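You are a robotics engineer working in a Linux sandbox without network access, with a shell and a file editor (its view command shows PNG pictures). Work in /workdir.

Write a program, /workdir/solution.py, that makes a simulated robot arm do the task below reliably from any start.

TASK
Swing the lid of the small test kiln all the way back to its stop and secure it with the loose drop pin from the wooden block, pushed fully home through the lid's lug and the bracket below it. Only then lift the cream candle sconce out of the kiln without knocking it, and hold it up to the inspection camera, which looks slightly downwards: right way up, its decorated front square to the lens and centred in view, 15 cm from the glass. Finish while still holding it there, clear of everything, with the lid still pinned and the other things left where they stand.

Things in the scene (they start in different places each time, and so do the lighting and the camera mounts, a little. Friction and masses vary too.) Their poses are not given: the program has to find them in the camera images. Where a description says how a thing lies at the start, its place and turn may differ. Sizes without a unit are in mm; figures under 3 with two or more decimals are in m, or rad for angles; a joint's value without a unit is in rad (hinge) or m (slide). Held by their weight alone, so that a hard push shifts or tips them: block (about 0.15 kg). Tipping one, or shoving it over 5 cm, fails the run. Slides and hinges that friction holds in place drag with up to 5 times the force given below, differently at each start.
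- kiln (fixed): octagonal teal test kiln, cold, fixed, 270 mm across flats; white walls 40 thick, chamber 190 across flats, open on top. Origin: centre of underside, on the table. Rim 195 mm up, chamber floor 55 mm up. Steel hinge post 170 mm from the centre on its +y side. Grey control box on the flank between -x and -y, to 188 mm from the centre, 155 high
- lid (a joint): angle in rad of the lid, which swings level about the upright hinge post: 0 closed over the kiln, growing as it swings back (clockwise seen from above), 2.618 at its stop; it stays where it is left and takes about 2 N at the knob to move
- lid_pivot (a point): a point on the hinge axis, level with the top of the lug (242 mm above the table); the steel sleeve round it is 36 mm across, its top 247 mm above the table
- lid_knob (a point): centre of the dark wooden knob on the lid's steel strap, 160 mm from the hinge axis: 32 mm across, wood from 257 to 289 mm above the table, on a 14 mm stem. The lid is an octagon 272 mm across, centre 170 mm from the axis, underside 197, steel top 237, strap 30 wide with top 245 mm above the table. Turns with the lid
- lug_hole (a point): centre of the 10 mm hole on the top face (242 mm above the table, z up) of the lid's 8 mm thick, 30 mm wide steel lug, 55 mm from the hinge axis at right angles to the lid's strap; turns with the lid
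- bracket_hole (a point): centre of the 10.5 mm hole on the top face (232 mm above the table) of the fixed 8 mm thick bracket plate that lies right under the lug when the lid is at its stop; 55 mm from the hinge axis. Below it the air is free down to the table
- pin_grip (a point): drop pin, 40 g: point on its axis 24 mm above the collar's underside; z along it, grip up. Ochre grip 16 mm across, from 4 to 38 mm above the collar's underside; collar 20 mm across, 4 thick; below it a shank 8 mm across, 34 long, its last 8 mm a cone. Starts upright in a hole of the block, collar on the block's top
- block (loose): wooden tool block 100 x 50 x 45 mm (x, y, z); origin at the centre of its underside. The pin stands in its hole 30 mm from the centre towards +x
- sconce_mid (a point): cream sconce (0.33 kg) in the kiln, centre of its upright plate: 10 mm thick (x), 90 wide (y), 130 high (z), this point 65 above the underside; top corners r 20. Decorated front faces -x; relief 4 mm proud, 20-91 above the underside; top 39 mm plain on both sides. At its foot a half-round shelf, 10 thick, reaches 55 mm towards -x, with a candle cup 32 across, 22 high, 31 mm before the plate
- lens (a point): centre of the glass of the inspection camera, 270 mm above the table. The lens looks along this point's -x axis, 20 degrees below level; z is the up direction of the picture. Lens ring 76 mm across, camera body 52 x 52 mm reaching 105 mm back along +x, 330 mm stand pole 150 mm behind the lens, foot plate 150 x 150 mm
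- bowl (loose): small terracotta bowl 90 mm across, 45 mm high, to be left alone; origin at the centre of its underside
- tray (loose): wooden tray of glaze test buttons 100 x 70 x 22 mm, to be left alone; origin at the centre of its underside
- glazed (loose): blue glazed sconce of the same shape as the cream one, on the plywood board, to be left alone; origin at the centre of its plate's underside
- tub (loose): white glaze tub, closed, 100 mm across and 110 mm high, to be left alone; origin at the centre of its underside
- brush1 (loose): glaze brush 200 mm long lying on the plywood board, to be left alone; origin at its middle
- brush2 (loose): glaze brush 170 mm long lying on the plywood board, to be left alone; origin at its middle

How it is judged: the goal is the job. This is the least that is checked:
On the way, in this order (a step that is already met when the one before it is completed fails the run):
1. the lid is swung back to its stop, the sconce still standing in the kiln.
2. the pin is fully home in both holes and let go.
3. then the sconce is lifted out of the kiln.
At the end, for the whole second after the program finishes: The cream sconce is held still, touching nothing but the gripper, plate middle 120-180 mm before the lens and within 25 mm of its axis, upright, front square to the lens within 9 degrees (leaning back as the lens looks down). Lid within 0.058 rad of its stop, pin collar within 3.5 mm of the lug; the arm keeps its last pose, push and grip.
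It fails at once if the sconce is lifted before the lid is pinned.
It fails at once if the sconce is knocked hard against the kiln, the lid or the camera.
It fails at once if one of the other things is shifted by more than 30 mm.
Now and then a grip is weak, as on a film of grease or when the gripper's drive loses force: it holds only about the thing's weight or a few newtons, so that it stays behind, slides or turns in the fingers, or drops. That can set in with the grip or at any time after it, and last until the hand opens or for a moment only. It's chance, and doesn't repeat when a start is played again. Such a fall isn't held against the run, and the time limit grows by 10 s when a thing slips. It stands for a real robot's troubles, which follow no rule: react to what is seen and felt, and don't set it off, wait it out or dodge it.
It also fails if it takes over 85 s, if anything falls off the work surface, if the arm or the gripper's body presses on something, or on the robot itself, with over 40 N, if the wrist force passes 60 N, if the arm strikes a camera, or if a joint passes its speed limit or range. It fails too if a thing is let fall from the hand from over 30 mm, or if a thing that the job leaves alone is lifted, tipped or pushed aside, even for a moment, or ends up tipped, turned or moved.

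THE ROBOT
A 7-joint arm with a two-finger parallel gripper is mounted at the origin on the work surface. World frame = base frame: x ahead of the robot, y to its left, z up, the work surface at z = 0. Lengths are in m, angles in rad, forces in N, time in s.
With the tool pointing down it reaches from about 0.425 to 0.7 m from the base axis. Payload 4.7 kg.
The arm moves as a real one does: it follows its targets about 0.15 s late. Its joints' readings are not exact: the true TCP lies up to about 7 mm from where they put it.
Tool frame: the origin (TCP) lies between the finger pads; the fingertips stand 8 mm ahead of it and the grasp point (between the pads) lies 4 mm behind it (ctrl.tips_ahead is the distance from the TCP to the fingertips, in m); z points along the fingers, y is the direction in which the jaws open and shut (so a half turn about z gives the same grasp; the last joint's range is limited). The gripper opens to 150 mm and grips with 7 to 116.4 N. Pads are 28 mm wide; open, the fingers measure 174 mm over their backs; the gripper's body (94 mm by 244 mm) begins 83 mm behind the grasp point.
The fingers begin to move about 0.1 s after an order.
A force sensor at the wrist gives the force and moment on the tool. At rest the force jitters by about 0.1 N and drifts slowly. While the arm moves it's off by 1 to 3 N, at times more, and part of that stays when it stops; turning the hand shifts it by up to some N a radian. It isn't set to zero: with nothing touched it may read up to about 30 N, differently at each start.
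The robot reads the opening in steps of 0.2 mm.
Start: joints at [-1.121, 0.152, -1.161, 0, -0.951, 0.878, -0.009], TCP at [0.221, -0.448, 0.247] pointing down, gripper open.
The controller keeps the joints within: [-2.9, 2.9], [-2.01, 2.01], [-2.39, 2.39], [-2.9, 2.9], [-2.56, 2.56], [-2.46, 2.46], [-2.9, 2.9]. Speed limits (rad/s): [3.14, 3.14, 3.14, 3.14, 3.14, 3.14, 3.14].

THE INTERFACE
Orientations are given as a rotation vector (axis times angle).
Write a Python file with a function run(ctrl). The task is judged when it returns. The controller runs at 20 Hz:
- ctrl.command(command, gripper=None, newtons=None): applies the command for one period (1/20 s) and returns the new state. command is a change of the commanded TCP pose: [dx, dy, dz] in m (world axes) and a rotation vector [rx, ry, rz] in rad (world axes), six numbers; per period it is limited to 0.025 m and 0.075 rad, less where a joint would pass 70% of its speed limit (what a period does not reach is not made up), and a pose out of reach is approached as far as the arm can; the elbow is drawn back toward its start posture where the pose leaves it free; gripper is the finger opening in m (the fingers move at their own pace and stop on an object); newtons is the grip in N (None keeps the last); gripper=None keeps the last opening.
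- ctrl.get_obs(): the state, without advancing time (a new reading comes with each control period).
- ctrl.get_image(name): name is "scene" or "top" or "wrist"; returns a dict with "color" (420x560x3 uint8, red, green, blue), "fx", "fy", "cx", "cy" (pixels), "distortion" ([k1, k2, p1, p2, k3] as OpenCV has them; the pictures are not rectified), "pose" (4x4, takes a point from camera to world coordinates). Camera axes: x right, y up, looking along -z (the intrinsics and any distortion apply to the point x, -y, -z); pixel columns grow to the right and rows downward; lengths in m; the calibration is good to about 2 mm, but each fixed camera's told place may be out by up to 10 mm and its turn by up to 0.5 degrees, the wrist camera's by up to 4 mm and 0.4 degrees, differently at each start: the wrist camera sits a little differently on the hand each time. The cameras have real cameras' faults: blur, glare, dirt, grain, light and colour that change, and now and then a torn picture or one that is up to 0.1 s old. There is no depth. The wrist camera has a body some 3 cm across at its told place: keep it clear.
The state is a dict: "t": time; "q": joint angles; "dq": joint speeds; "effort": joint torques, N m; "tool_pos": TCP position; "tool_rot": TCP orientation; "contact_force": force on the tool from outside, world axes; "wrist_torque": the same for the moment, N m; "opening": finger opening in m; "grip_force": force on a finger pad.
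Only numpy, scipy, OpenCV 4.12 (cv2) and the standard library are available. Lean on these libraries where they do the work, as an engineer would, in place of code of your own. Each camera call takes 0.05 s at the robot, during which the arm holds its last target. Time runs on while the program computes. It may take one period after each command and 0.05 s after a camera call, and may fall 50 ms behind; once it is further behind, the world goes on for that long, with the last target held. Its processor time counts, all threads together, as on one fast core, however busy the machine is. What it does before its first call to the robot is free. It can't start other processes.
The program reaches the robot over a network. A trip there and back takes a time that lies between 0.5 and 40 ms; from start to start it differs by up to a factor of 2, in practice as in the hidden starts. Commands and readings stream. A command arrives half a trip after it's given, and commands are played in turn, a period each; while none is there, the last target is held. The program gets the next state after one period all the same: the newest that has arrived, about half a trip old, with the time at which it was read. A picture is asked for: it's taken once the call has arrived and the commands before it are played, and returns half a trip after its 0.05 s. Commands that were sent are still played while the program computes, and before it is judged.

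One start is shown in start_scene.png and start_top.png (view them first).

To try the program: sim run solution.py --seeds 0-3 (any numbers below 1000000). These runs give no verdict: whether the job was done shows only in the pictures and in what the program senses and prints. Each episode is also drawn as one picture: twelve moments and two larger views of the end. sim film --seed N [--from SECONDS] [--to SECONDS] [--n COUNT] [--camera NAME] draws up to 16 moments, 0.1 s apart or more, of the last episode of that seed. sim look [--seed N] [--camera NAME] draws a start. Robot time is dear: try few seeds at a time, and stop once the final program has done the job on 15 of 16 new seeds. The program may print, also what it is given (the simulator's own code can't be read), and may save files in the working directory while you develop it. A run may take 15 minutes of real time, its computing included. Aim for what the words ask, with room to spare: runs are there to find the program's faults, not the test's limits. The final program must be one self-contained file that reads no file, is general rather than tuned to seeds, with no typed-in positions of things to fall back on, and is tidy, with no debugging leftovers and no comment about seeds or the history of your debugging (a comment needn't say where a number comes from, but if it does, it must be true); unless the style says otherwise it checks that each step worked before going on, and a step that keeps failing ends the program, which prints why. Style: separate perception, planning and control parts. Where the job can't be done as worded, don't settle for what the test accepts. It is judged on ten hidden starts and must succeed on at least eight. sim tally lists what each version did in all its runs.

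View /workdir/start_scene.png

View /workdir/start_top.png

```bash
cd /workdir; ls -la; sim --help; sim run --help; sim look --help; sim film --help; nproc; python3 -c "import cv2,scipy,numpy;print(cv2.__version__,scipy.__version__,numpy.__version__)"
```

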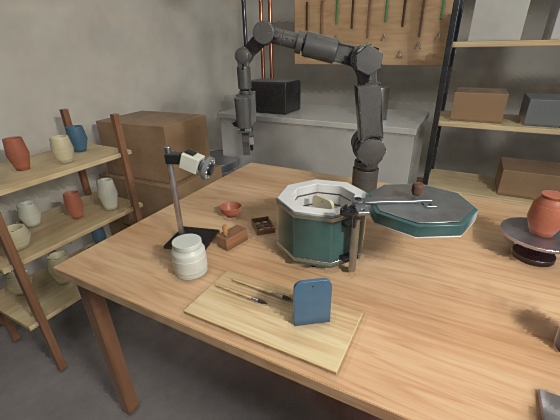

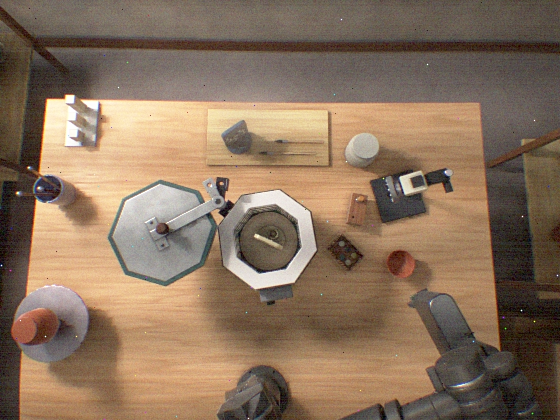

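```text
total 744
drwxr-xr-x  3 agent agent   4096 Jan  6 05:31 .
drwxr-xr-x 23 root  root    4096 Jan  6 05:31 ..
drwxr-xr-x  2 agent agent   4096 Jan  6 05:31 pics
-rw-r--r--  1 agent agent 304208 Jan  1  1970 start_scene.png
-rw-r--r--  1 agent agent 441802 Jan  1  1970 start_top.png
usage: sim [-h] {run,look,film,tally} ...

positional arguments:
  {run,look,film,tally}

options:
  -h, --help            show this help message and exit
usage: sim run [-h] [--seeds SEEDS] [--film] program

positional arguments:
  program

options:
  -h, --help     show this help message and exit
  --seeds SEEDS
  --film
usage: sim look [-h] [--seed SEED] [--camera CAMERA]

options:
  -h, --help       show this help message and exit
  --seed SEED
  --camera CAMERA
usage: sim film [-h] [--seed SEED] [--from START] [--to STOP] [--n N]
                [--camera CAMERA]

options:
  -h, --help       show this help message and exit
  --seed SEED
  --from START
  --to STOP
  --n N
  --camera CAMERA
4
4.12.0 1.16.1 2.3.5
```

```bash
cd /workdir; for s in 0 1 2 3 4 5; do sim look --seed $s --camera top; done; sim look --seed 0 --camera wrist; sim look --seed 0; ls pics; sim tally
```

```text
picture: /workdir/pics/look_1.png
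picture: /workdir/pics/look_2.png
picture: /workdir/pics/look_3.png
picture: /workdir/pics/look_4.png
picture: /workdir/pics/look_5.png
picture: /workdir/pics/look_6.png
picture: /workdir/pics/look_7.png
picture: /workdir/pics/look_8.png
look_1.png
look_2.png
look_3.png
look_4.png
look_5.png
look_6.png
look_7.png
look_8.png
no runs yet
```

```bash
cd /workdir; python3 -c "
import cv2,numpy as np
ims=[cv2.imread(f'pics/look_{i}.png') for i in range(1,9)]
print([i.shape for i in ims])
ims=[cv2.resize(i,(560,420)) for i in ims]+[ims[0][:420,:560]*0]
cv2.imwrite('m.png',np.vstack([np.hstack(ims[i:i+3]) for i in (0,3,6)]))"
```

View /workdir/m.png

```text
[(420, 560, 3), (420, 560, 3), (420, 560, 3), (420, 560, 3), (420, 560, 3), (420, 560, 3), (420, 560, 3), (420, 560, 3)]
```

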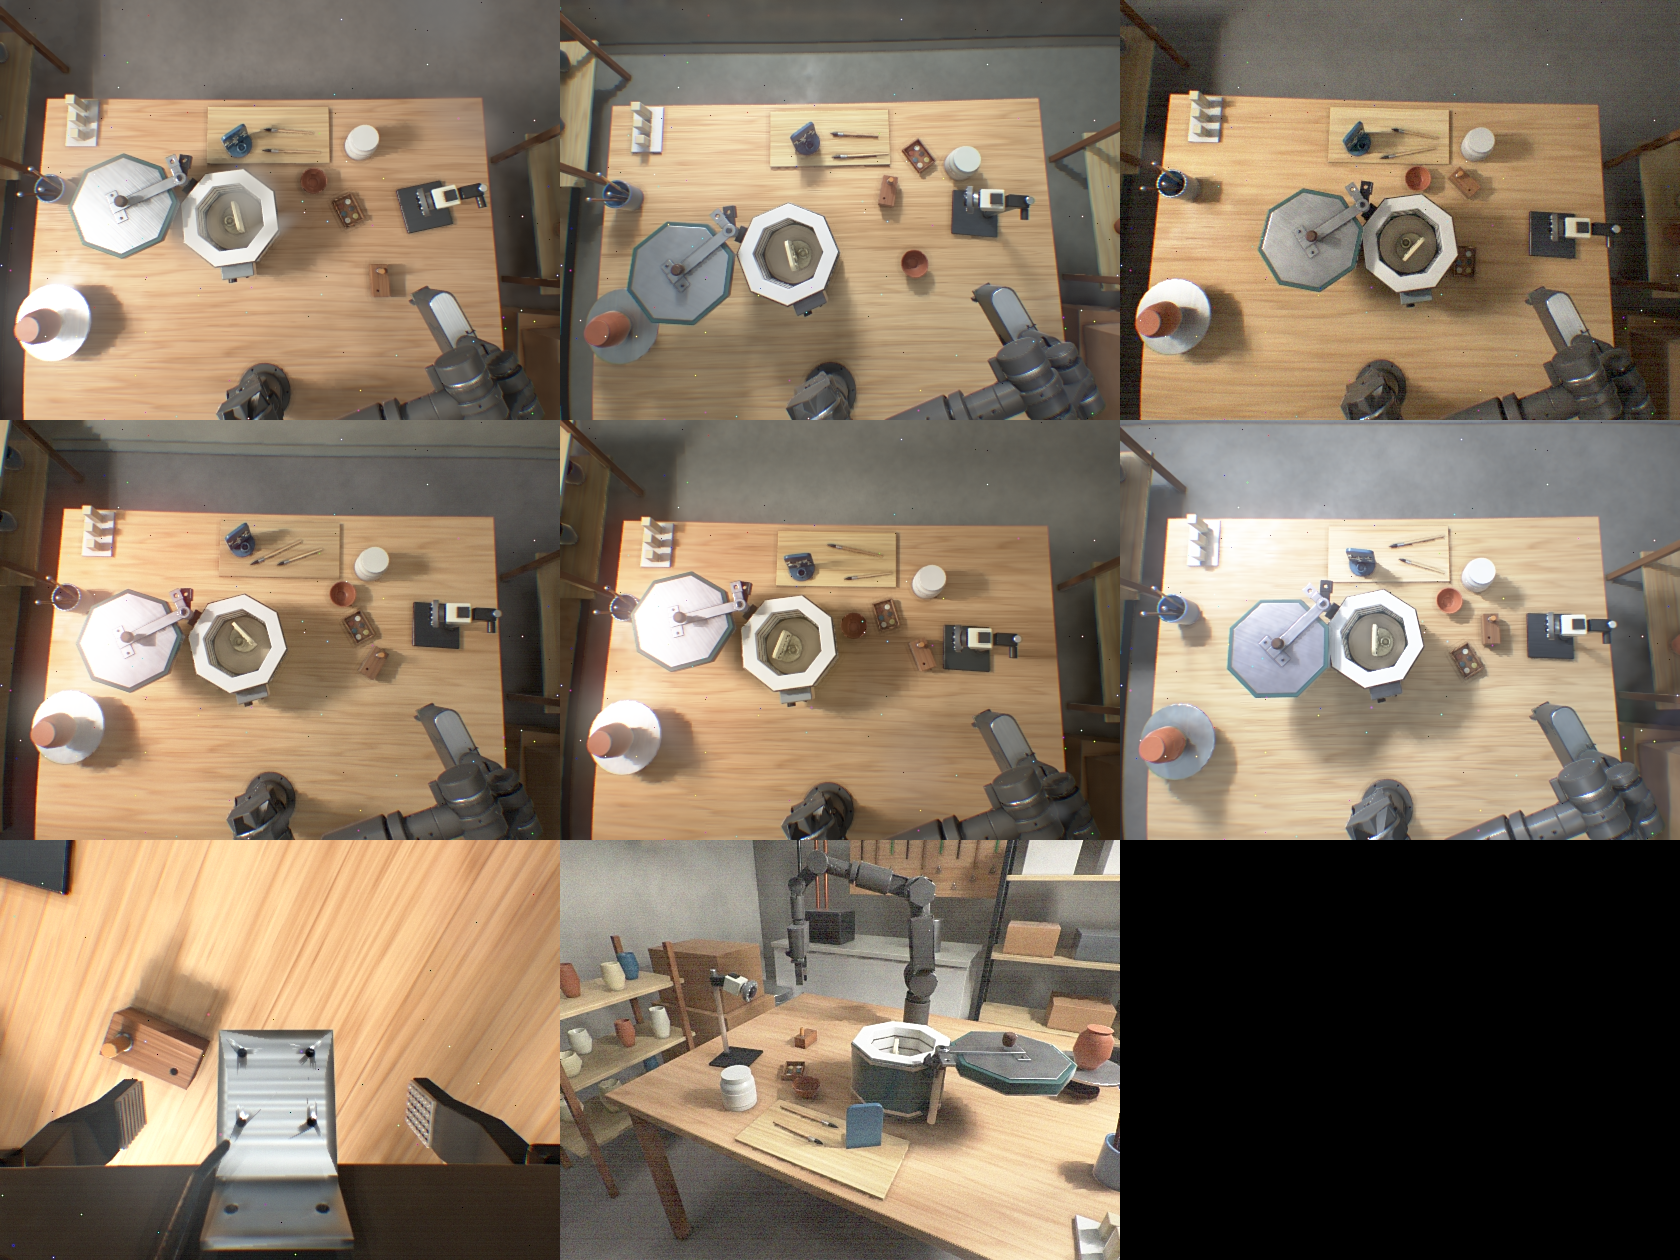

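```bash
cd /workdir; mkdir -p data; cat > probe1.py <<'E'
import numpy as np, pickle, time
from scipy.spatial.transform import Rotation as R
np.set_printoptions(precision=4,suppress=True,linewidth=150)
def run(ctrl):
    o=ctrl.get_obs(); print(o, ctrl.tips_ahead, [a for a in dir(ctrl) if not a.startswith('_')])
    D={'obs':o}
    for n in ('top','scene','wrist'):
        D[n]=[ctrl.get_image(n) for _ in range(3)]
        print(n,{k:v for k,v in D[n][0].items() if k!='color'})
    T=np.eye(4);T[:3,:3]=R.from_rotvec(o['tool_rot']).as_matrix();T[:3,3]=o['tool_pos']
    print(T); print(np.linalg.inv(T)@D['wrist'][0]['pose'])
    pickle.dump(D,open(f'data/p1_{time.time():.0f}_{np.random.randint(1000)}.pkl','wb'))
E
sim run probe1.py --seeds 0-1; ls data pics
```

```text
seed 0: ran (1.85 s)
  peaks (forces smoothed over 0.04 s; joint_speed as a share of its limit): {'wrist_N': 4.05, 'joint_speed': 0.01}
  printed:
    {'t': 0.0, 'q': array([-1.122 ,  0.1591, -1.1716,  0.0045, -0.9564,  0.8746, -0.0093]), 'dq': array([-0.0018, -0.0125,  0.0225, -0.0009,  0.0073,  0.0412,  0.0002]), 'effort': array([ -0.0037, -28.455 ,  22.856 ,  -0.8872,   2.7987,   0.015 ,   0.0035]), 'tool_pos': array([ 0.2208, -0.4433,  0.2374]), 'tool_rot': array([-1.6497, -2.6562, -0.0226]), 'contact_force': array([  5.4832,  10.4066, -17.4227]), 'wrist_torque': array([ 0.3757, -0.3541, -0.0946]), 'grip_force': 0.0, 'opening': 0.14996800000000002} 0.008 ['MotionError', 'command', 'get_image', 'get_obs', 'tips_ahead']
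    top {'fx': 415.0125, 'fy': 415.0125, 'cx': 285.3625, 'cy': 185.525, 'distortion': array([ 0.16, -0.22,  0.  ,  0.  ,  0.  ]), 'pose': array([[-0.0102,  0.9863, -0.1649,  0.4136],
           [-0.9999, -0.0098,  0.0028, -0.0642],
           [ 0.0011,  0.1649,  0.9863,  1.403 ],
           [ 0.    ,  0.    ,  0.    ,  1.    ]])}
    scene {'fx': 341.8625, 'fy': 341.38124999999997, 'cx': 283.56, 'cy': 212.11625, 'distortion': array([-0.0551,  0.0623, -0.0006,  0.0009, -0.0206]), 'pose': array([[-0.4447, -0.4088,  0.797 ,  1.4056],
           [ 0.8956, -0.2141,  0.3899,  0.3408],
           [ 0.0112,  0.8872,  0.4613,  0.633 ],
           [ 0.    ,  0.    ,  0.    ,  1.    ]])}
    wrist {'fx': 369.36666666666673, 'fy': 369.36666666666673, 'cx': 276.93333333333334, 'cy': 209.61666666666667, 'distortion': array([0.043, 0.   , 0.   , 0.   , 0.   ]), 'pose': array([[-0.8965,  0.4289,  0.1106,  0.2558],
           [-0.4429, -0.8657, -0.2333, -0.5175],
           [-0.0043, -0.2581,  0.9661,  0.4328],
           [ 0.    ,  0.    ,  0.    ,  1.    ]])}
    [[-0.4432  0.8964 -0.0049  0.2208]
     [ 0.8962  0.4432  0.0201 -0.4433]
     [ 0.0201  0.0045 -0.9998  0.2374]
     [ 0.      0.      0.      1.    ]]
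    [[ 0.0004 -0.9711 -0.2386 -0.0781]
     [-1.     -0.0004  0.0001 -0.0006]
     [-0.0002  0.2386 -0.9711 -0.1969]
     [ 0.      0.      0.      1.    ]]
seed 1: ran (1.9 s)
  peaks (forces smoothed over 0.04 s; joint_speed as a share of its limit): {'wrist_N': 4.05, 'joint_speed': 0.01}
  printed:
    {'t': 0.0, 'q': array([-1.122 ,  0.1591, -1.1716,  0.0045, -0.9564,  0.8746, -0.0093]), 'dq': array([-0.0016, -0.0118,  0.026 ,  0.0007,  0.0075,  0.0398,  0.0007]), 'effort': array([ -0.0032, -28.4511,  22.8579,  -0.8825,   2.8022,   0.0165,   0.0035]), 'tool_pos': array([ 0.2208, -0.4433,  0.2374]), 'tool_rot': array([-1.6497, -2.6562, -0.0226]), 'contact_force': array([  1.5132, -10.0151,  -4.4952]), 'wrist_torque': array([-0.1208, -0.0257,  0.0047]), 'grip_force': 0.0, 'opening': 0.14996800000000002} 0.008 ['MotionError', 'command', 'get_image', 'get_obs', 'tips_ahead']
    top {'fx': 415.0125, 'fy': 415.0125, 'cx': 285.3625, 'cy': 185.525, 'distortion': array([ 0.16, -0.22,  0.  ,  0.  ,  0.  ]), 'pose': array([[-0.0198,  0.9847, -0.173 ,  0.3911],
           [-0.9998, -0.0207, -0.0037, -0.0521],
           [-0.0072,  0.1728,  0.9849,  1.4209],
           [ 0.    ,  0.    ,  0.    ,  1.    ]])}
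    scene {'fx': 341.8625, 'fy': 341.38124999999997, 'cx': 283.56, 'cy': 212.11625, 'distortion': array([-0.0551,  0.0623, -0.0006,  0.0009, -0.0206]), 'pose': array([[-0.4179, -0.3986,  0.8164,  1.4101],
           [ 0.9085, -0.1925,  0.371 ,  0.3205],
           [ 0.0093,  0.8967,  0.4425,  0.5908],
           [ 0.    ,  0.    ,  0.    ,  1.    ]])}
    wrist {'fx': 369.36666666666673, 'fy': 369.36666666666673, 'cx': 276.93333333333334, 'cy': 209.61666666666667, 'distortion': array([0.043, 0.   , 0.   , 0.   , 0.   ]), 'pose': array([[-0.8965,  0.4289,  0.1106,  0.2558],
           [-0.4429, -0.8657, -0.2333, -0.5175],
           [-0.0043, -0.2581,  0.9661,  0.4328],
           [ 0.    ,  0.    ,  0.    ,  1.    ]])}
    [[-0.4432  0.8964 -0.0049  0.2208]
     [ 0.8962  0.4433  0.0201 -0.4433]
     [ 0.0201  0.0045 -0.9998  0.2374]
     [ 0.      0.      0.      1.    ]]
    [[ 0.0004 -0.9711 -0.2386 -0.0781]
     [-1.     -0.0004  0.0001 -0.0006]
     [-0.0002  0.2386 -0.9711 -0.197 ]
     [ 0.      0.      0.      1.    ]]
2 run
data:
p1_1799213537_487.pkl
p1_1799213537_499.pkl

pics:
look_1.png
look_2.png
look_3.png
look_4.png
look_5.png
look_6.png
look_7.png
look_8.png
```

```bash
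cd /workdir; python3 -c "
import cv2,numpy as np,pickle,glob
ims=[]
for f in sorted(glob.glob('data/p1*')):
    D=pickle.load(open(f,'rb'))
    ims.append(np.hstack([cv2.resize(D[n][0]['color'][...,::-1],None,fx=1.7,fy=1.7,interpolation=cv2.INTER_CUBIC) for n in ('wrist','scene')]))
cv2.imwrite('m.png',np.vstack(ims))"
```

View /workdir/m.png

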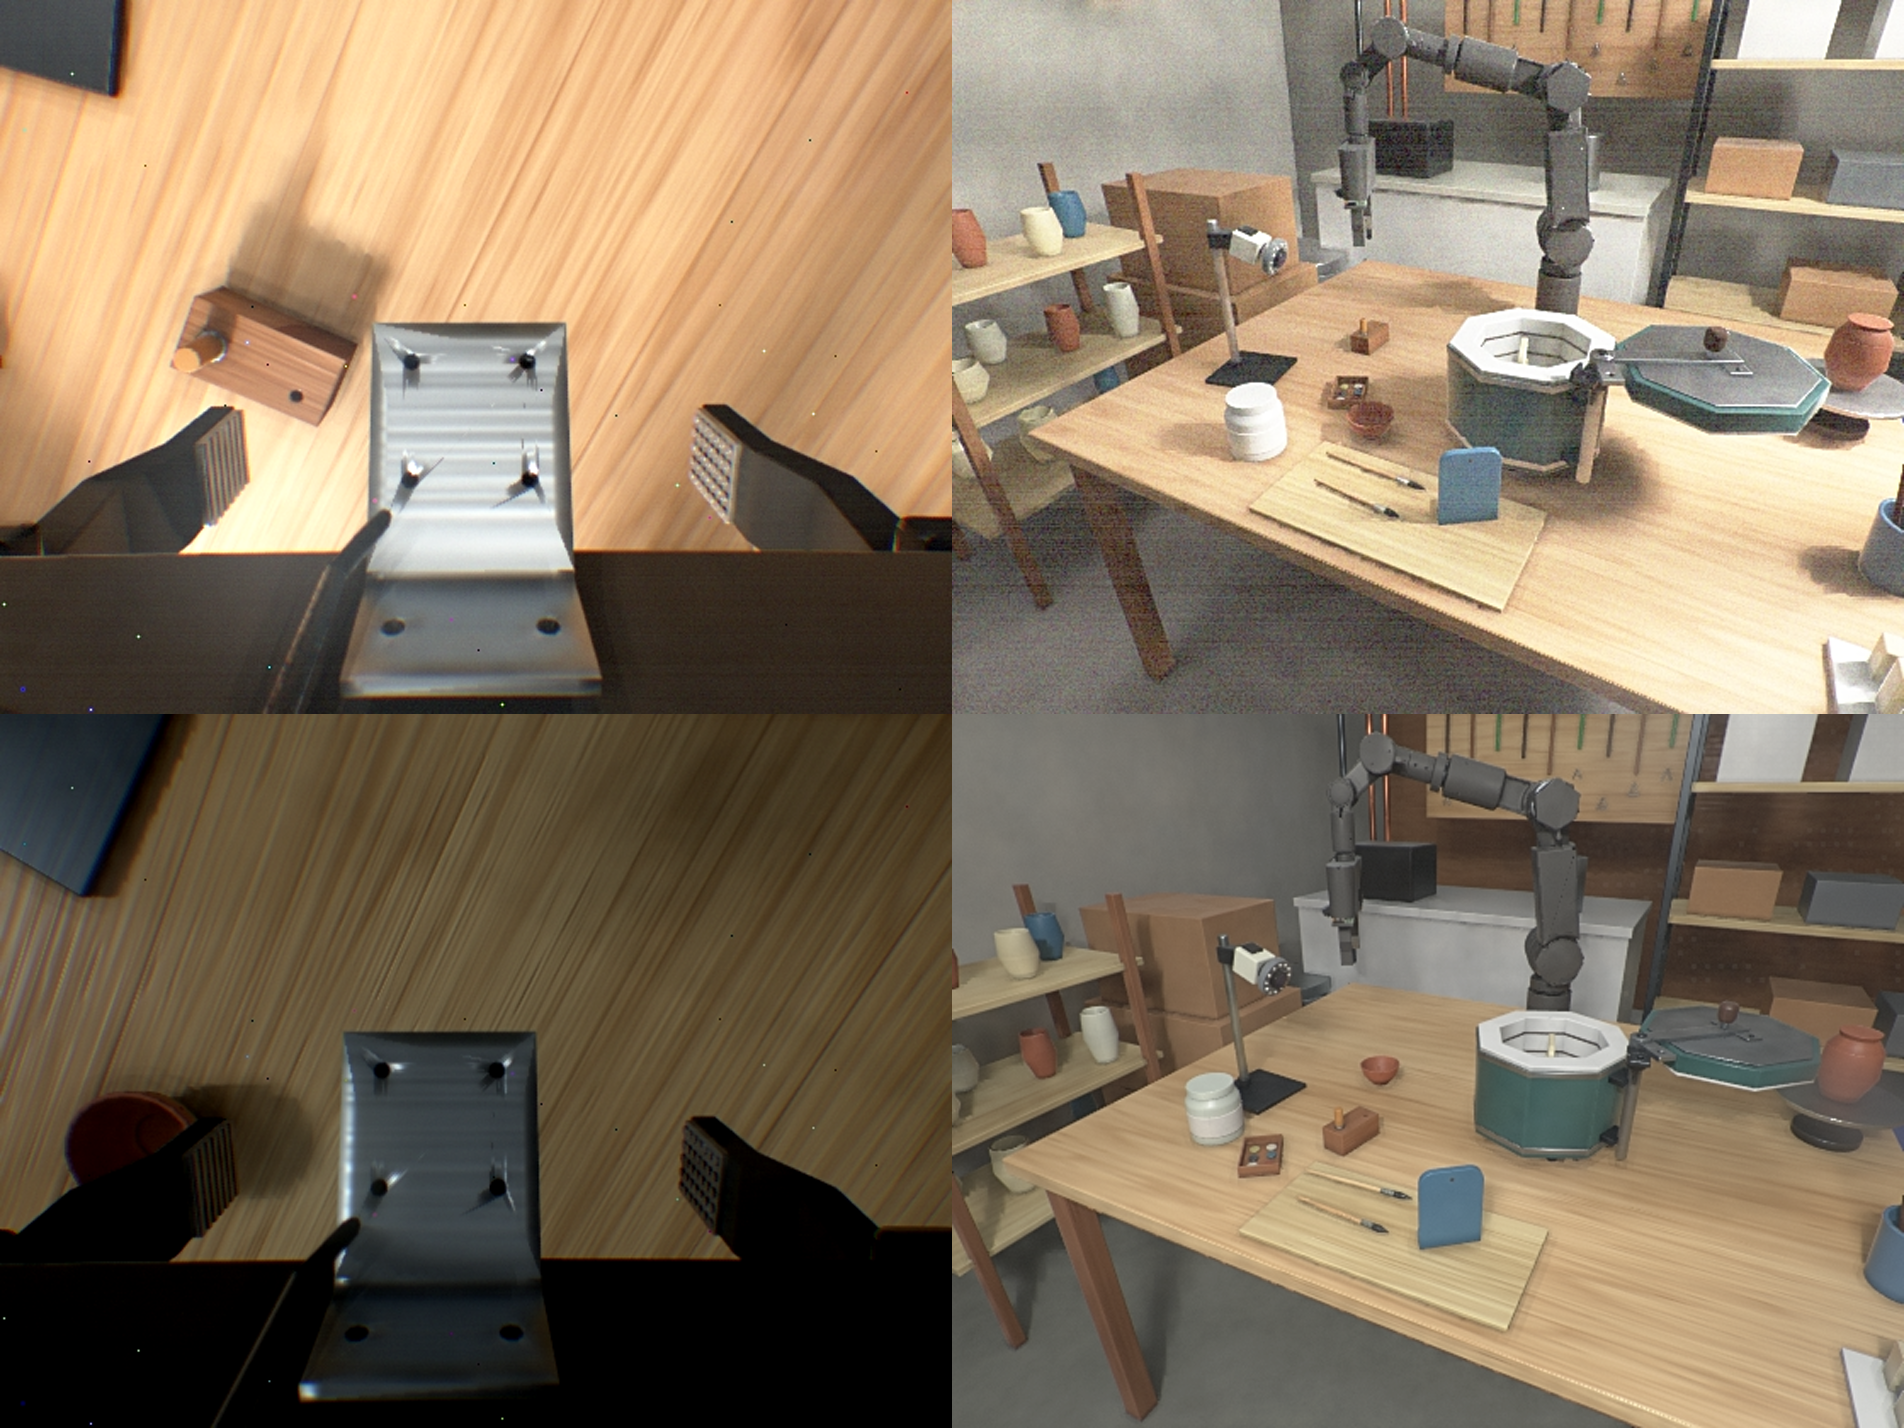

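```bash
cd /workdir; rm data/*; cat > probe1.py <<'E'
import numpy as np, pickle, time,glob,hashlib
def run(ctrl):
    o=ctrl.get_obs()
    D={'obs':o}
    for n,k in (('top',3),('scene',2),('wrist',1)):
        D[n]=[ctrl.get_image(n) for _ in range(k)]
    h=hashlib.md5(D['top'][0]['pose'].tobytes()).hexdigest()[:6]
    print(h, ctrl.get_obs()['t'])
    pickle.dump(D,open(f'data/s_{h}.pkl','wb'))
E
sim run probe1.py --seeds 0-23 > p1.log; python3 - <<'E'
import re,os
t=open('/workdir/p1.log').read()
for s,h in re.findall(r'seed (\d+):.*?printed:\s+(\w+)',t,re.S):
    os.rename(f'/workdir/data/s_{h}.pkl',f'/workdir/data/s{int(s):03d}.pkl')
E
tail -8 p1.log; python3 -c "
import cv2,numpy as np,pickle,glob
ims=[pickle.load(open(f,'rb'))['top'][0]['color'][90:340,20:540,::-1] for f in sorted(glob.glob('data/s*'))]
cv2.imwrite('m.png',np.vstack([np.hstack(ims[i:i+4]) for i in range(0,24,4)]))"
```

View /workdir/m.png

```text
  peaks (forces smoothed over 0.04 s; joint_speed as a share of its limit): {'wrist_N': 4.05, 'joint_speed': 0.01}
  printed:
    1a955a 0.3917
seed 23: ran (1.67 s)
  peaks (forces smoothed over 0.04 s; joint_speed as a share of its limit): {'wrist_N': 4.05, 'joint_speed': 0.01}
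  printed:
    d0bfc7 0.3667
24 run
```

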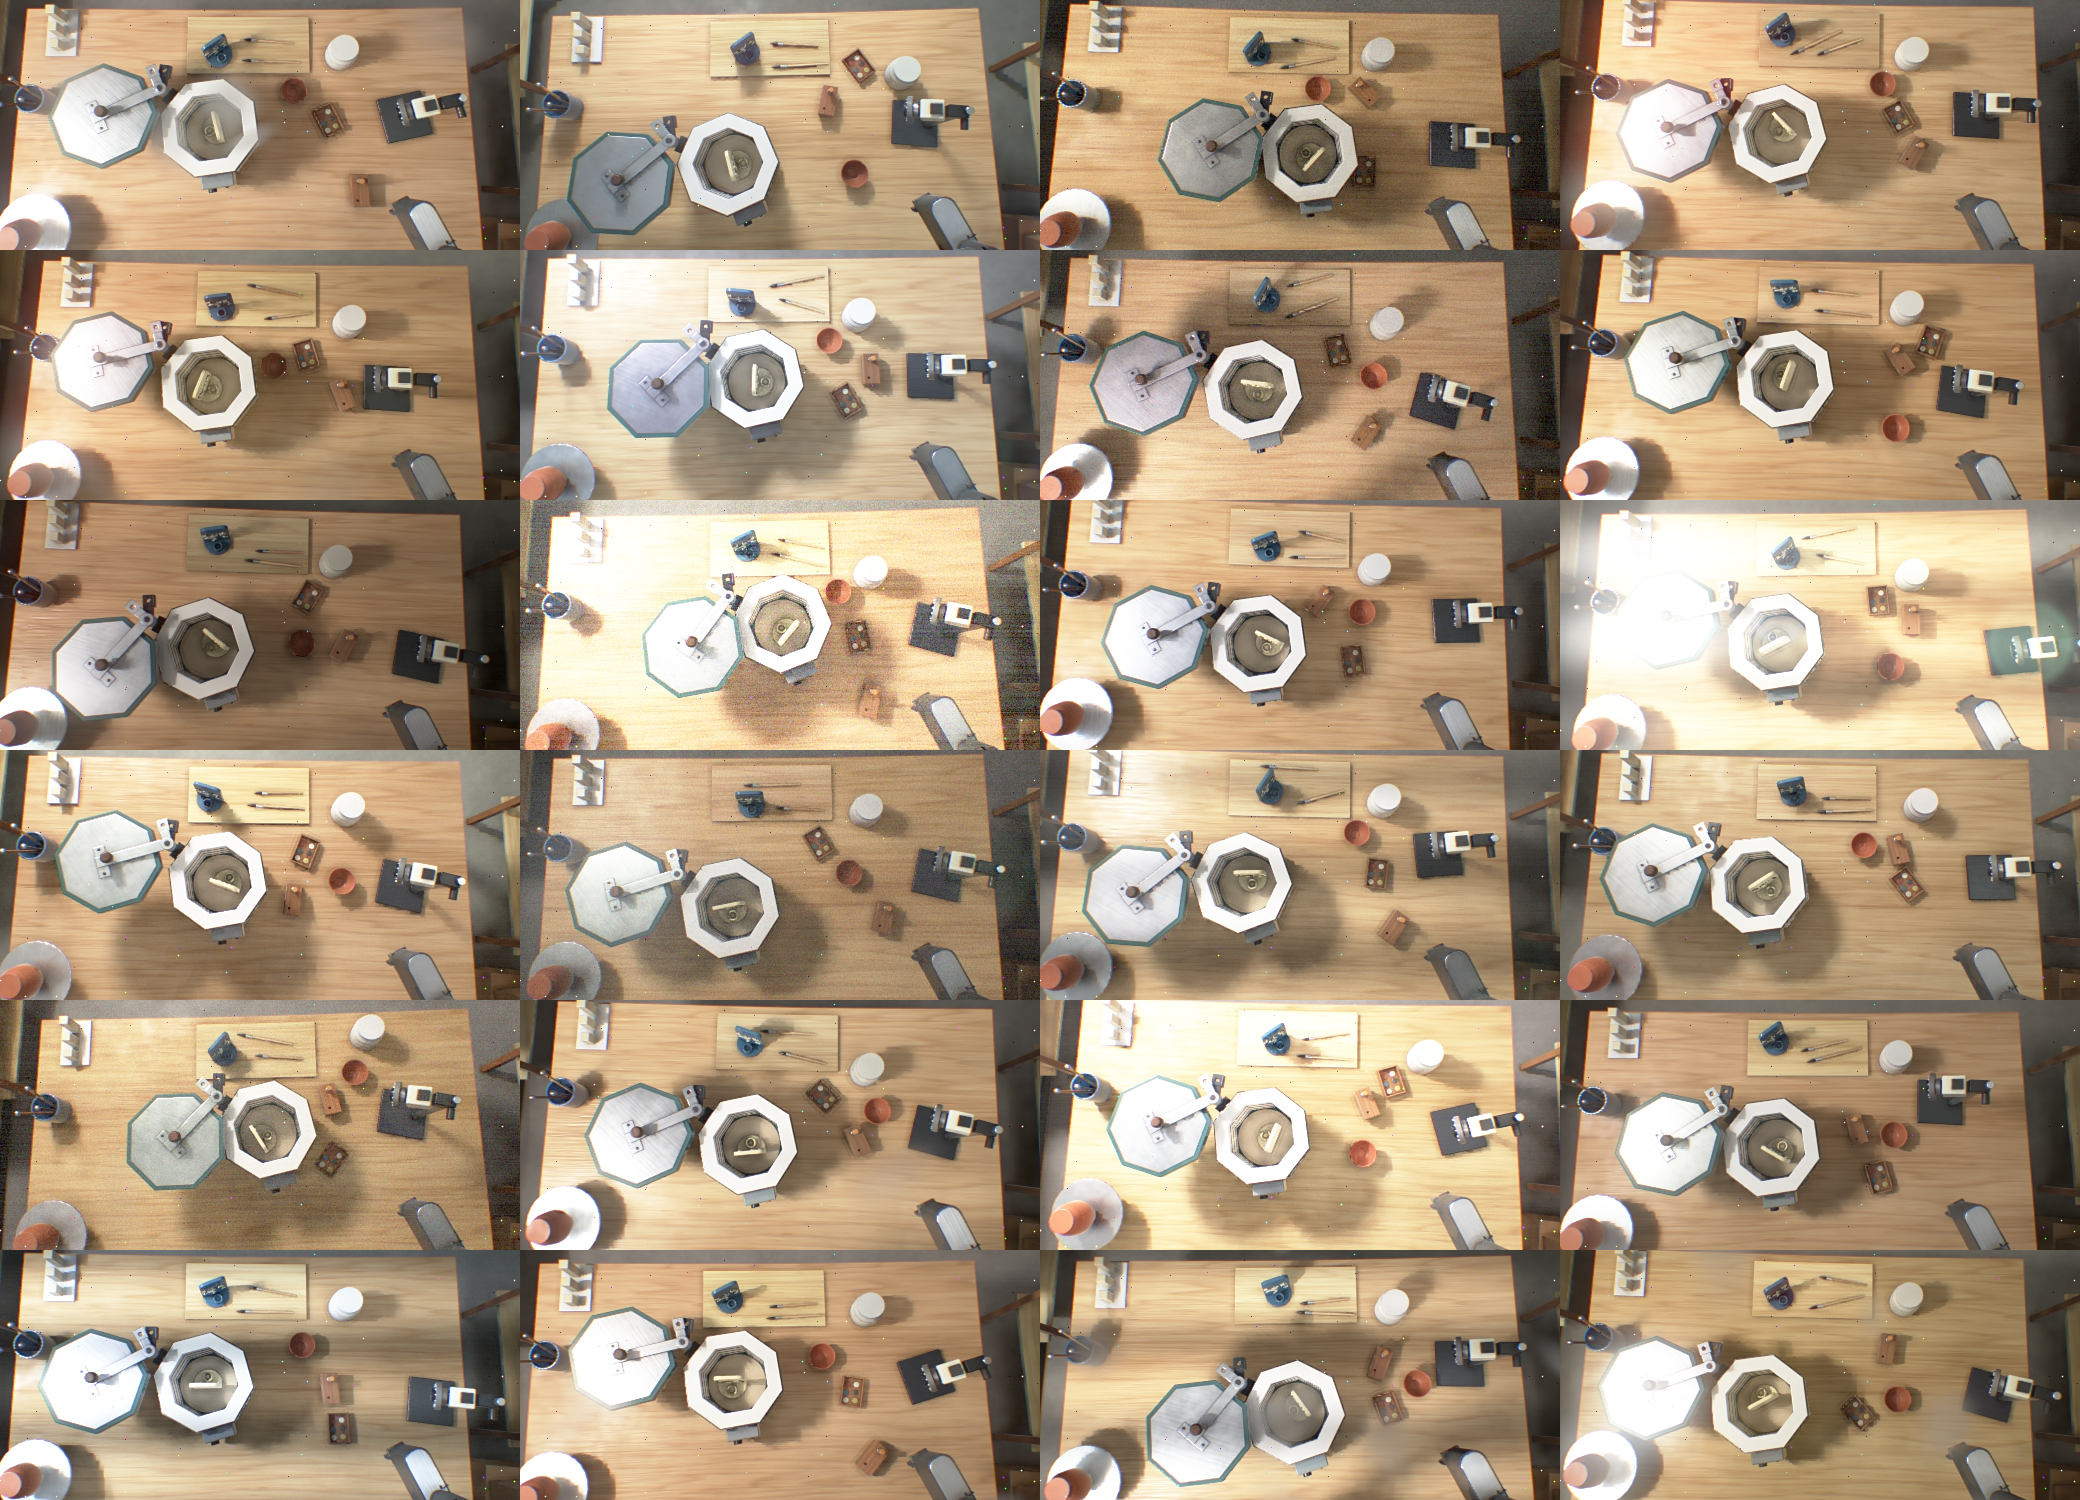

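```bash
cd /workdir; cat > dev.py <<'E'
import numpy as np, cv2, pickle
np.set_printoptions(precision=4,suppress=True,linewidth=170)
def proj(im,P):
    T=im['pose']; c=(np.asarray(P,float)-T[:3,3])@T[:3,:3]
    x=c[...,0]/-c[...,2]; y=c[...,1]/c[...,2]
    k1,k2,p1,p2,k3=im['distortion']; r=x*x+y*y; f=1+r*(k1+r*(k2+r*k3))
    return np.stack([im['fx']*(x*f+2*p1*x*y+p2*(r+2*x*x))+im['cx'], im['fy']*(y*f+p1*(r+2*y*y)+2*p2*x*y)+im['cy']],-1)
def ortho(im,cx,cy,z,half,res,grid=0.05):
    n=int(half/res); a=np.arange(-n,n+1)*res
    X,Y=np.meshgrid(cx-a,cy-a,indexing='ij')
    uv=proj(im,np.stack([X,Y,X*0+z],-1)).astype(np.float32)
    o=cv2.remap(im['color'][...,::-1].copy(),uv[...,0],uv[...,1],cv2.INTER_CUBIC)
    if grid:
      for x in np.arange(np.ceil((cx-half)/grid),(cx+half)/grid)*grid:
        r=int(round(n+(cx-x)/res)); cv2.putText(o,f'{x:.2f}',(0,r),0,.4,(0,0,255))
        for y in np.arange(np.ceil((cy-half)/grid),(cy+half)/grid)*grid:
            c=int(round(n+(cy-y)/res)); cv2.circle(o,(c,r),1,(0,0,255),-1); cv2.putText(o,f'{y:.2f}',(c,10),0,.4,(0,0,255))
    return o
def load(f): return pickle.load(open(f,'rb'))
def tile(ims,n,f='m.png'):
    h=max(i.shape[0] for i in ims); w=max(i.shape[1] for i in ims)
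    ims=[cv2.copyMakeBorder(i,0,h-i.shape[0],0,w-i.shape[1],0) for i in ims]
    while len(ims)%n: ims.append(ims[0]*0)
    cv2.imwrite(f,np.vstack([np.hstack(ims[i:i+n]) for i in range(0,len(ims),n)]))
E
python3 -c "
from dev import *
D=load('data/s000.pkl');im=D['top'][0]
tile([ortho(im,.55,.2,.22,.4,.001),ortho(im,.55,-.35,.045,.4,.001)],2)"
```

View /workdir/m.png

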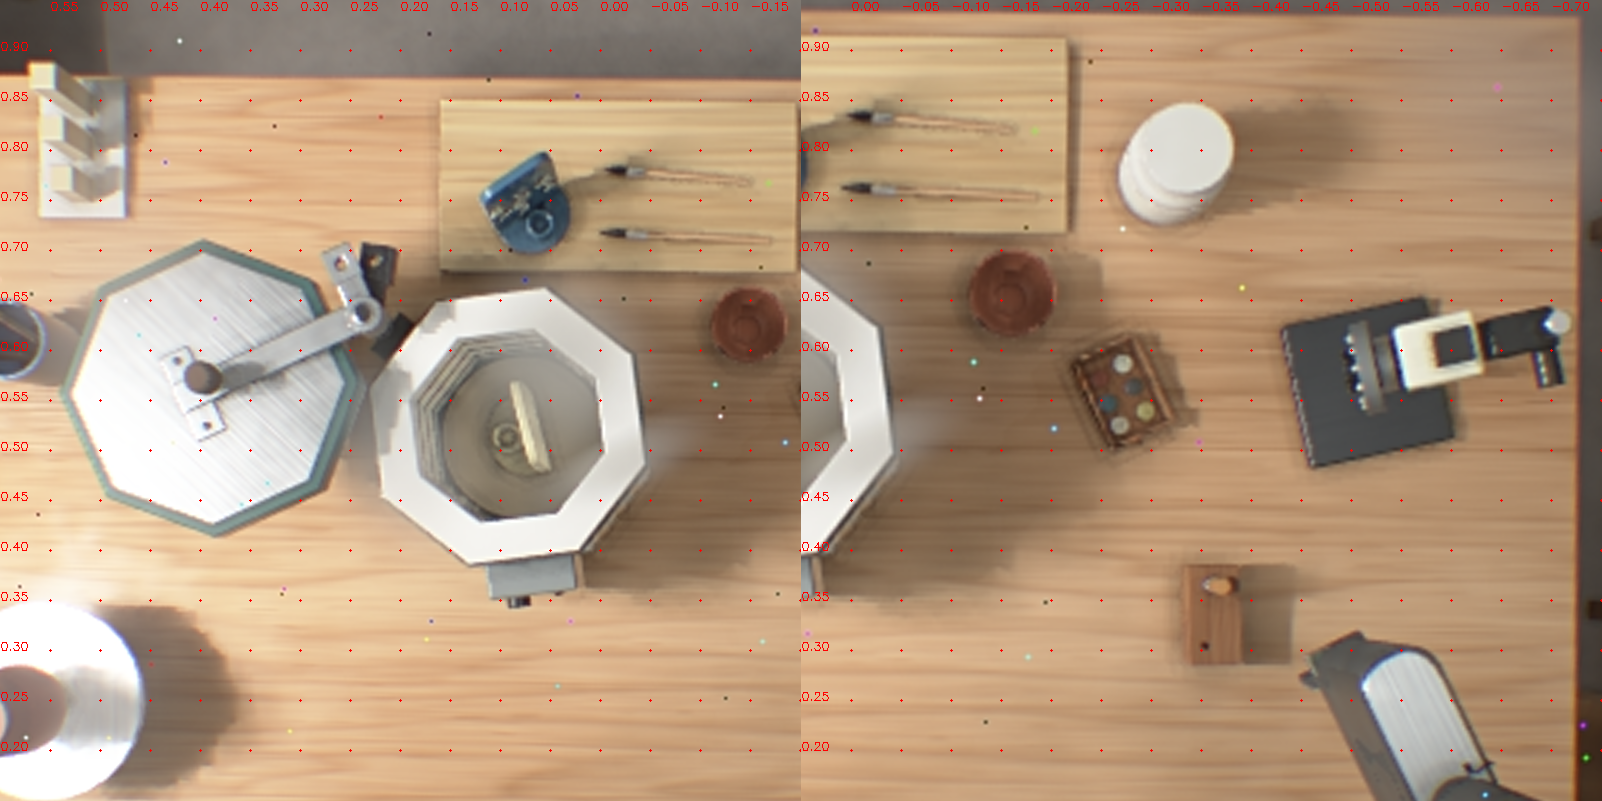

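```bash
cd /workdir; cat > probe2.py <<'E'
import numpy as np, pickle
from scipy.spatial.transform import Rotation as R
np.set_printoptions(precision=4,suppress=True,linewidth=150)
def down(yaw,tilt=(0,0,0)):  # yaw: direction from TCP to camera
    return R.from_rotvec(tilt)*R.from_euler('z',yaw+np.pi)*R.from_euler('x',np.pi)
def run(ctrl):
    o=ctrl.get_obs(); L=[];I=[]
    S={'p':np.array([0.221,-0.448,0.247]),'r':down(-1.121+0.009)}
    def cmd(d,**k):
        o=ctrl.command(d,**k); L.append((o,S['p'].copy(),S['r'].as_rotvec())); return o
    def go(p,r,v=.3,w=1.2,wait=12,**k):
        p0,r0=S['p'],S['r']; dp=np.array(p)-p0; dr=(r*r0.inv()).as_rotvec()
        n=int(max(np.linalg.norm(dp)/v,np.linalg.norm(dr)/w*1.3,.3)*20*1.2)+1
        s=np.linspace(0,1,n+1); s=(1-np.cos(np.pi*s))/2
        for a,b in zip(s,s[1:]):
            S['p']=p0+b*dp; S['r']=R.from_rotvec(b*dr)*r0
            cmd(np.r_[dp,dr]*(b-a),**k)
        for _ in range(wait): o=cmd(np.zeros(6))
        if wait: print(round(o['t'],2),np.array(p),o['tool_pos']-p,(R.from_rotvec(o['tool_rot'])*r.inv()).as_rotvec(),o['q'],o['contact_force'])
    def snap(n=1):
        for _ in range(n): I.append((ctrl.get_obs(),ctrl.get_image('wrist')))
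    go([0.30,-0.31,0.25],down(-0.8)); snap()
    go([0.31,-0.31,0.125],down(-0.8)); snap(2)
    go([0.38,-0.31,0.36],down(-0.8),wait=0)
    go([0.52,-0.38,0.38],down(-0.8)); snap()
    go([0.52,-0.30,0.33],down(-1.4,(.35,0,0))); snap()
    go([0.52,-0.30,0.33],down(-1.4,(-.35,0,0))); snap()
    go([0.45,0.08,0.33],down(0.17)); snap()
    go([0.45,0.08,0.24],down(0.17)); snap()
    go([0.45,0.08,0.34],down(0.17),wait=0)
    go([0.57,0.21,0.34],down(0.35)); snap()
    go([0.66,0.15,0.34],down(1.9)); snap()
    go([0.647,0.394,0.32],down(0.55),gripper=0.05); snap()
    go([0.70,0.43,0.32],down(0.55),gripper=0.0); snap()
    pickle.dump((L,I),open('data/tour0.pkl','wb'))
E
sim run probe2.py --seeds 0; python3 -c "
from dev import *
L,I=load('data/tour0.pkl')
tile([i['color'][...,::-1] for o,i in I],3)"
```

View /workdir/m.png

```text
seed 0: ran (21.31 s)
  peaks (forces smoothed over 0.04 s; joint_speed as a share of its limit): {'wrist_N': 6.9, 'joint_speed': 0.55}
  printed:
    1.25 [ 0.3  -0.31  0.25] [ 0.0011  0.0009 -0.0007] [0.0015 0.0005 0.0039] [-0.8099 -0.0312 -1.332   0.0007 -1.0223  0.82   -0.0136] [  3.841   10.0646 -15.1056]
    2.46 [ 0.31  -0.31   0.125] [ 0.0004 -0.0006 -0.0001] [-0.001  -0.0004 -0.0001] [-0.7958  0.0028 -1.5933 -0.0004 -0.9378  0.6067  0.0043] [  3.6489  10.311  -15.4265]
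    4.83 [ 0.52 -0.38  0.38] [ 0.0008 -0.0015 -0.0012] [-0.0006 -0.0002 -0.0012] [-0.6391  0.7642 -0.1537 -0.0005 -0.4868  1.7364  0.1618] [  3.5677  10.0615 -15.1478]
    6.4 [ 0.52 -0.3   0.33] [-0.0003  0.001  -0.0014] [ 0.0017  0.0042 -0.0014] [-0.7171  0.7172 -0.3783  0.339  -0.5565  1.7     0.8732] [  7.206    9.5269 -13.4336]
    8.02 [ 0.52 -0.3   0.33] [-0.0002  0.0011 -0.001 ] [0.0018 0.0017 0.0019] [-0.2923  0.2825 -0.9356 -0.3429 -0.7254  1.0809  1.0051] [  7.3592   8.7143 -16.6223]
    10.78 [0.45 0.08 0.33] [-0.0002 -0.0005 -0.0005] [-0.0005  0.0018  0.0005] [ 0.165   0.0609 -1.0701 -0.0002 -0.9589  1.0536 -0.0056] [ -1.1288   6.8471 -14.7165]
    11.84 [0.45 0.08 0.24] [ 0.0017 -0.0001  0.0001] [ 0.0004 -0.0029  0.    ] [ 0.165   0.0263 -1.3087 -0.     -0.9516  0.8522 -0.005 ] [ -1.052    6.6396 -15.0841]
    13.71 [0.57 0.21 0.34] [ 0.0006 -0.0006 -0.0003] [ 0.0013 -0.0005 -0.0014] [ 0.3433  0.5312 -0.5183  0.0012 -0.7609  1.3302 -0.0047] [ -1.7075   5.6058 -15.0765]
    16.42 [0.66 0.15 0.34] [ 0.0011 -0.0001 -0.0018] [-0.0002  0.0011  0.0008] [ 0.2162  0.8304 -0.167   0.     -0.4093  1.736  -1.6846] [  2.1425  -2.3665 -14.8076]
    18.88 [0.647 0.394 0.32 ] [-0.0263 -0.0141 -0.0187] [ 0.0043 -0.03   -0.002 ] [ 0.5487  1.0469 -0.0013 -0.0136  0.0009  2.0664 -0.0059] [ -1.2759   4.6993 -15.0764]
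    19.94 [0.7  0.43 0.32] [-0.0605 -0.0352 -0.041 ] [ 0.0207 -0.057   0.0002] [ 0.5527  1.0781 -0.0013 -0.0136 -0.0011  2.0016 -0.0035] [ -1.7087   4.8292 -15.1873]
seed 0 drawn, picture: /workdir/pics/film_27_0.png
1 run
```

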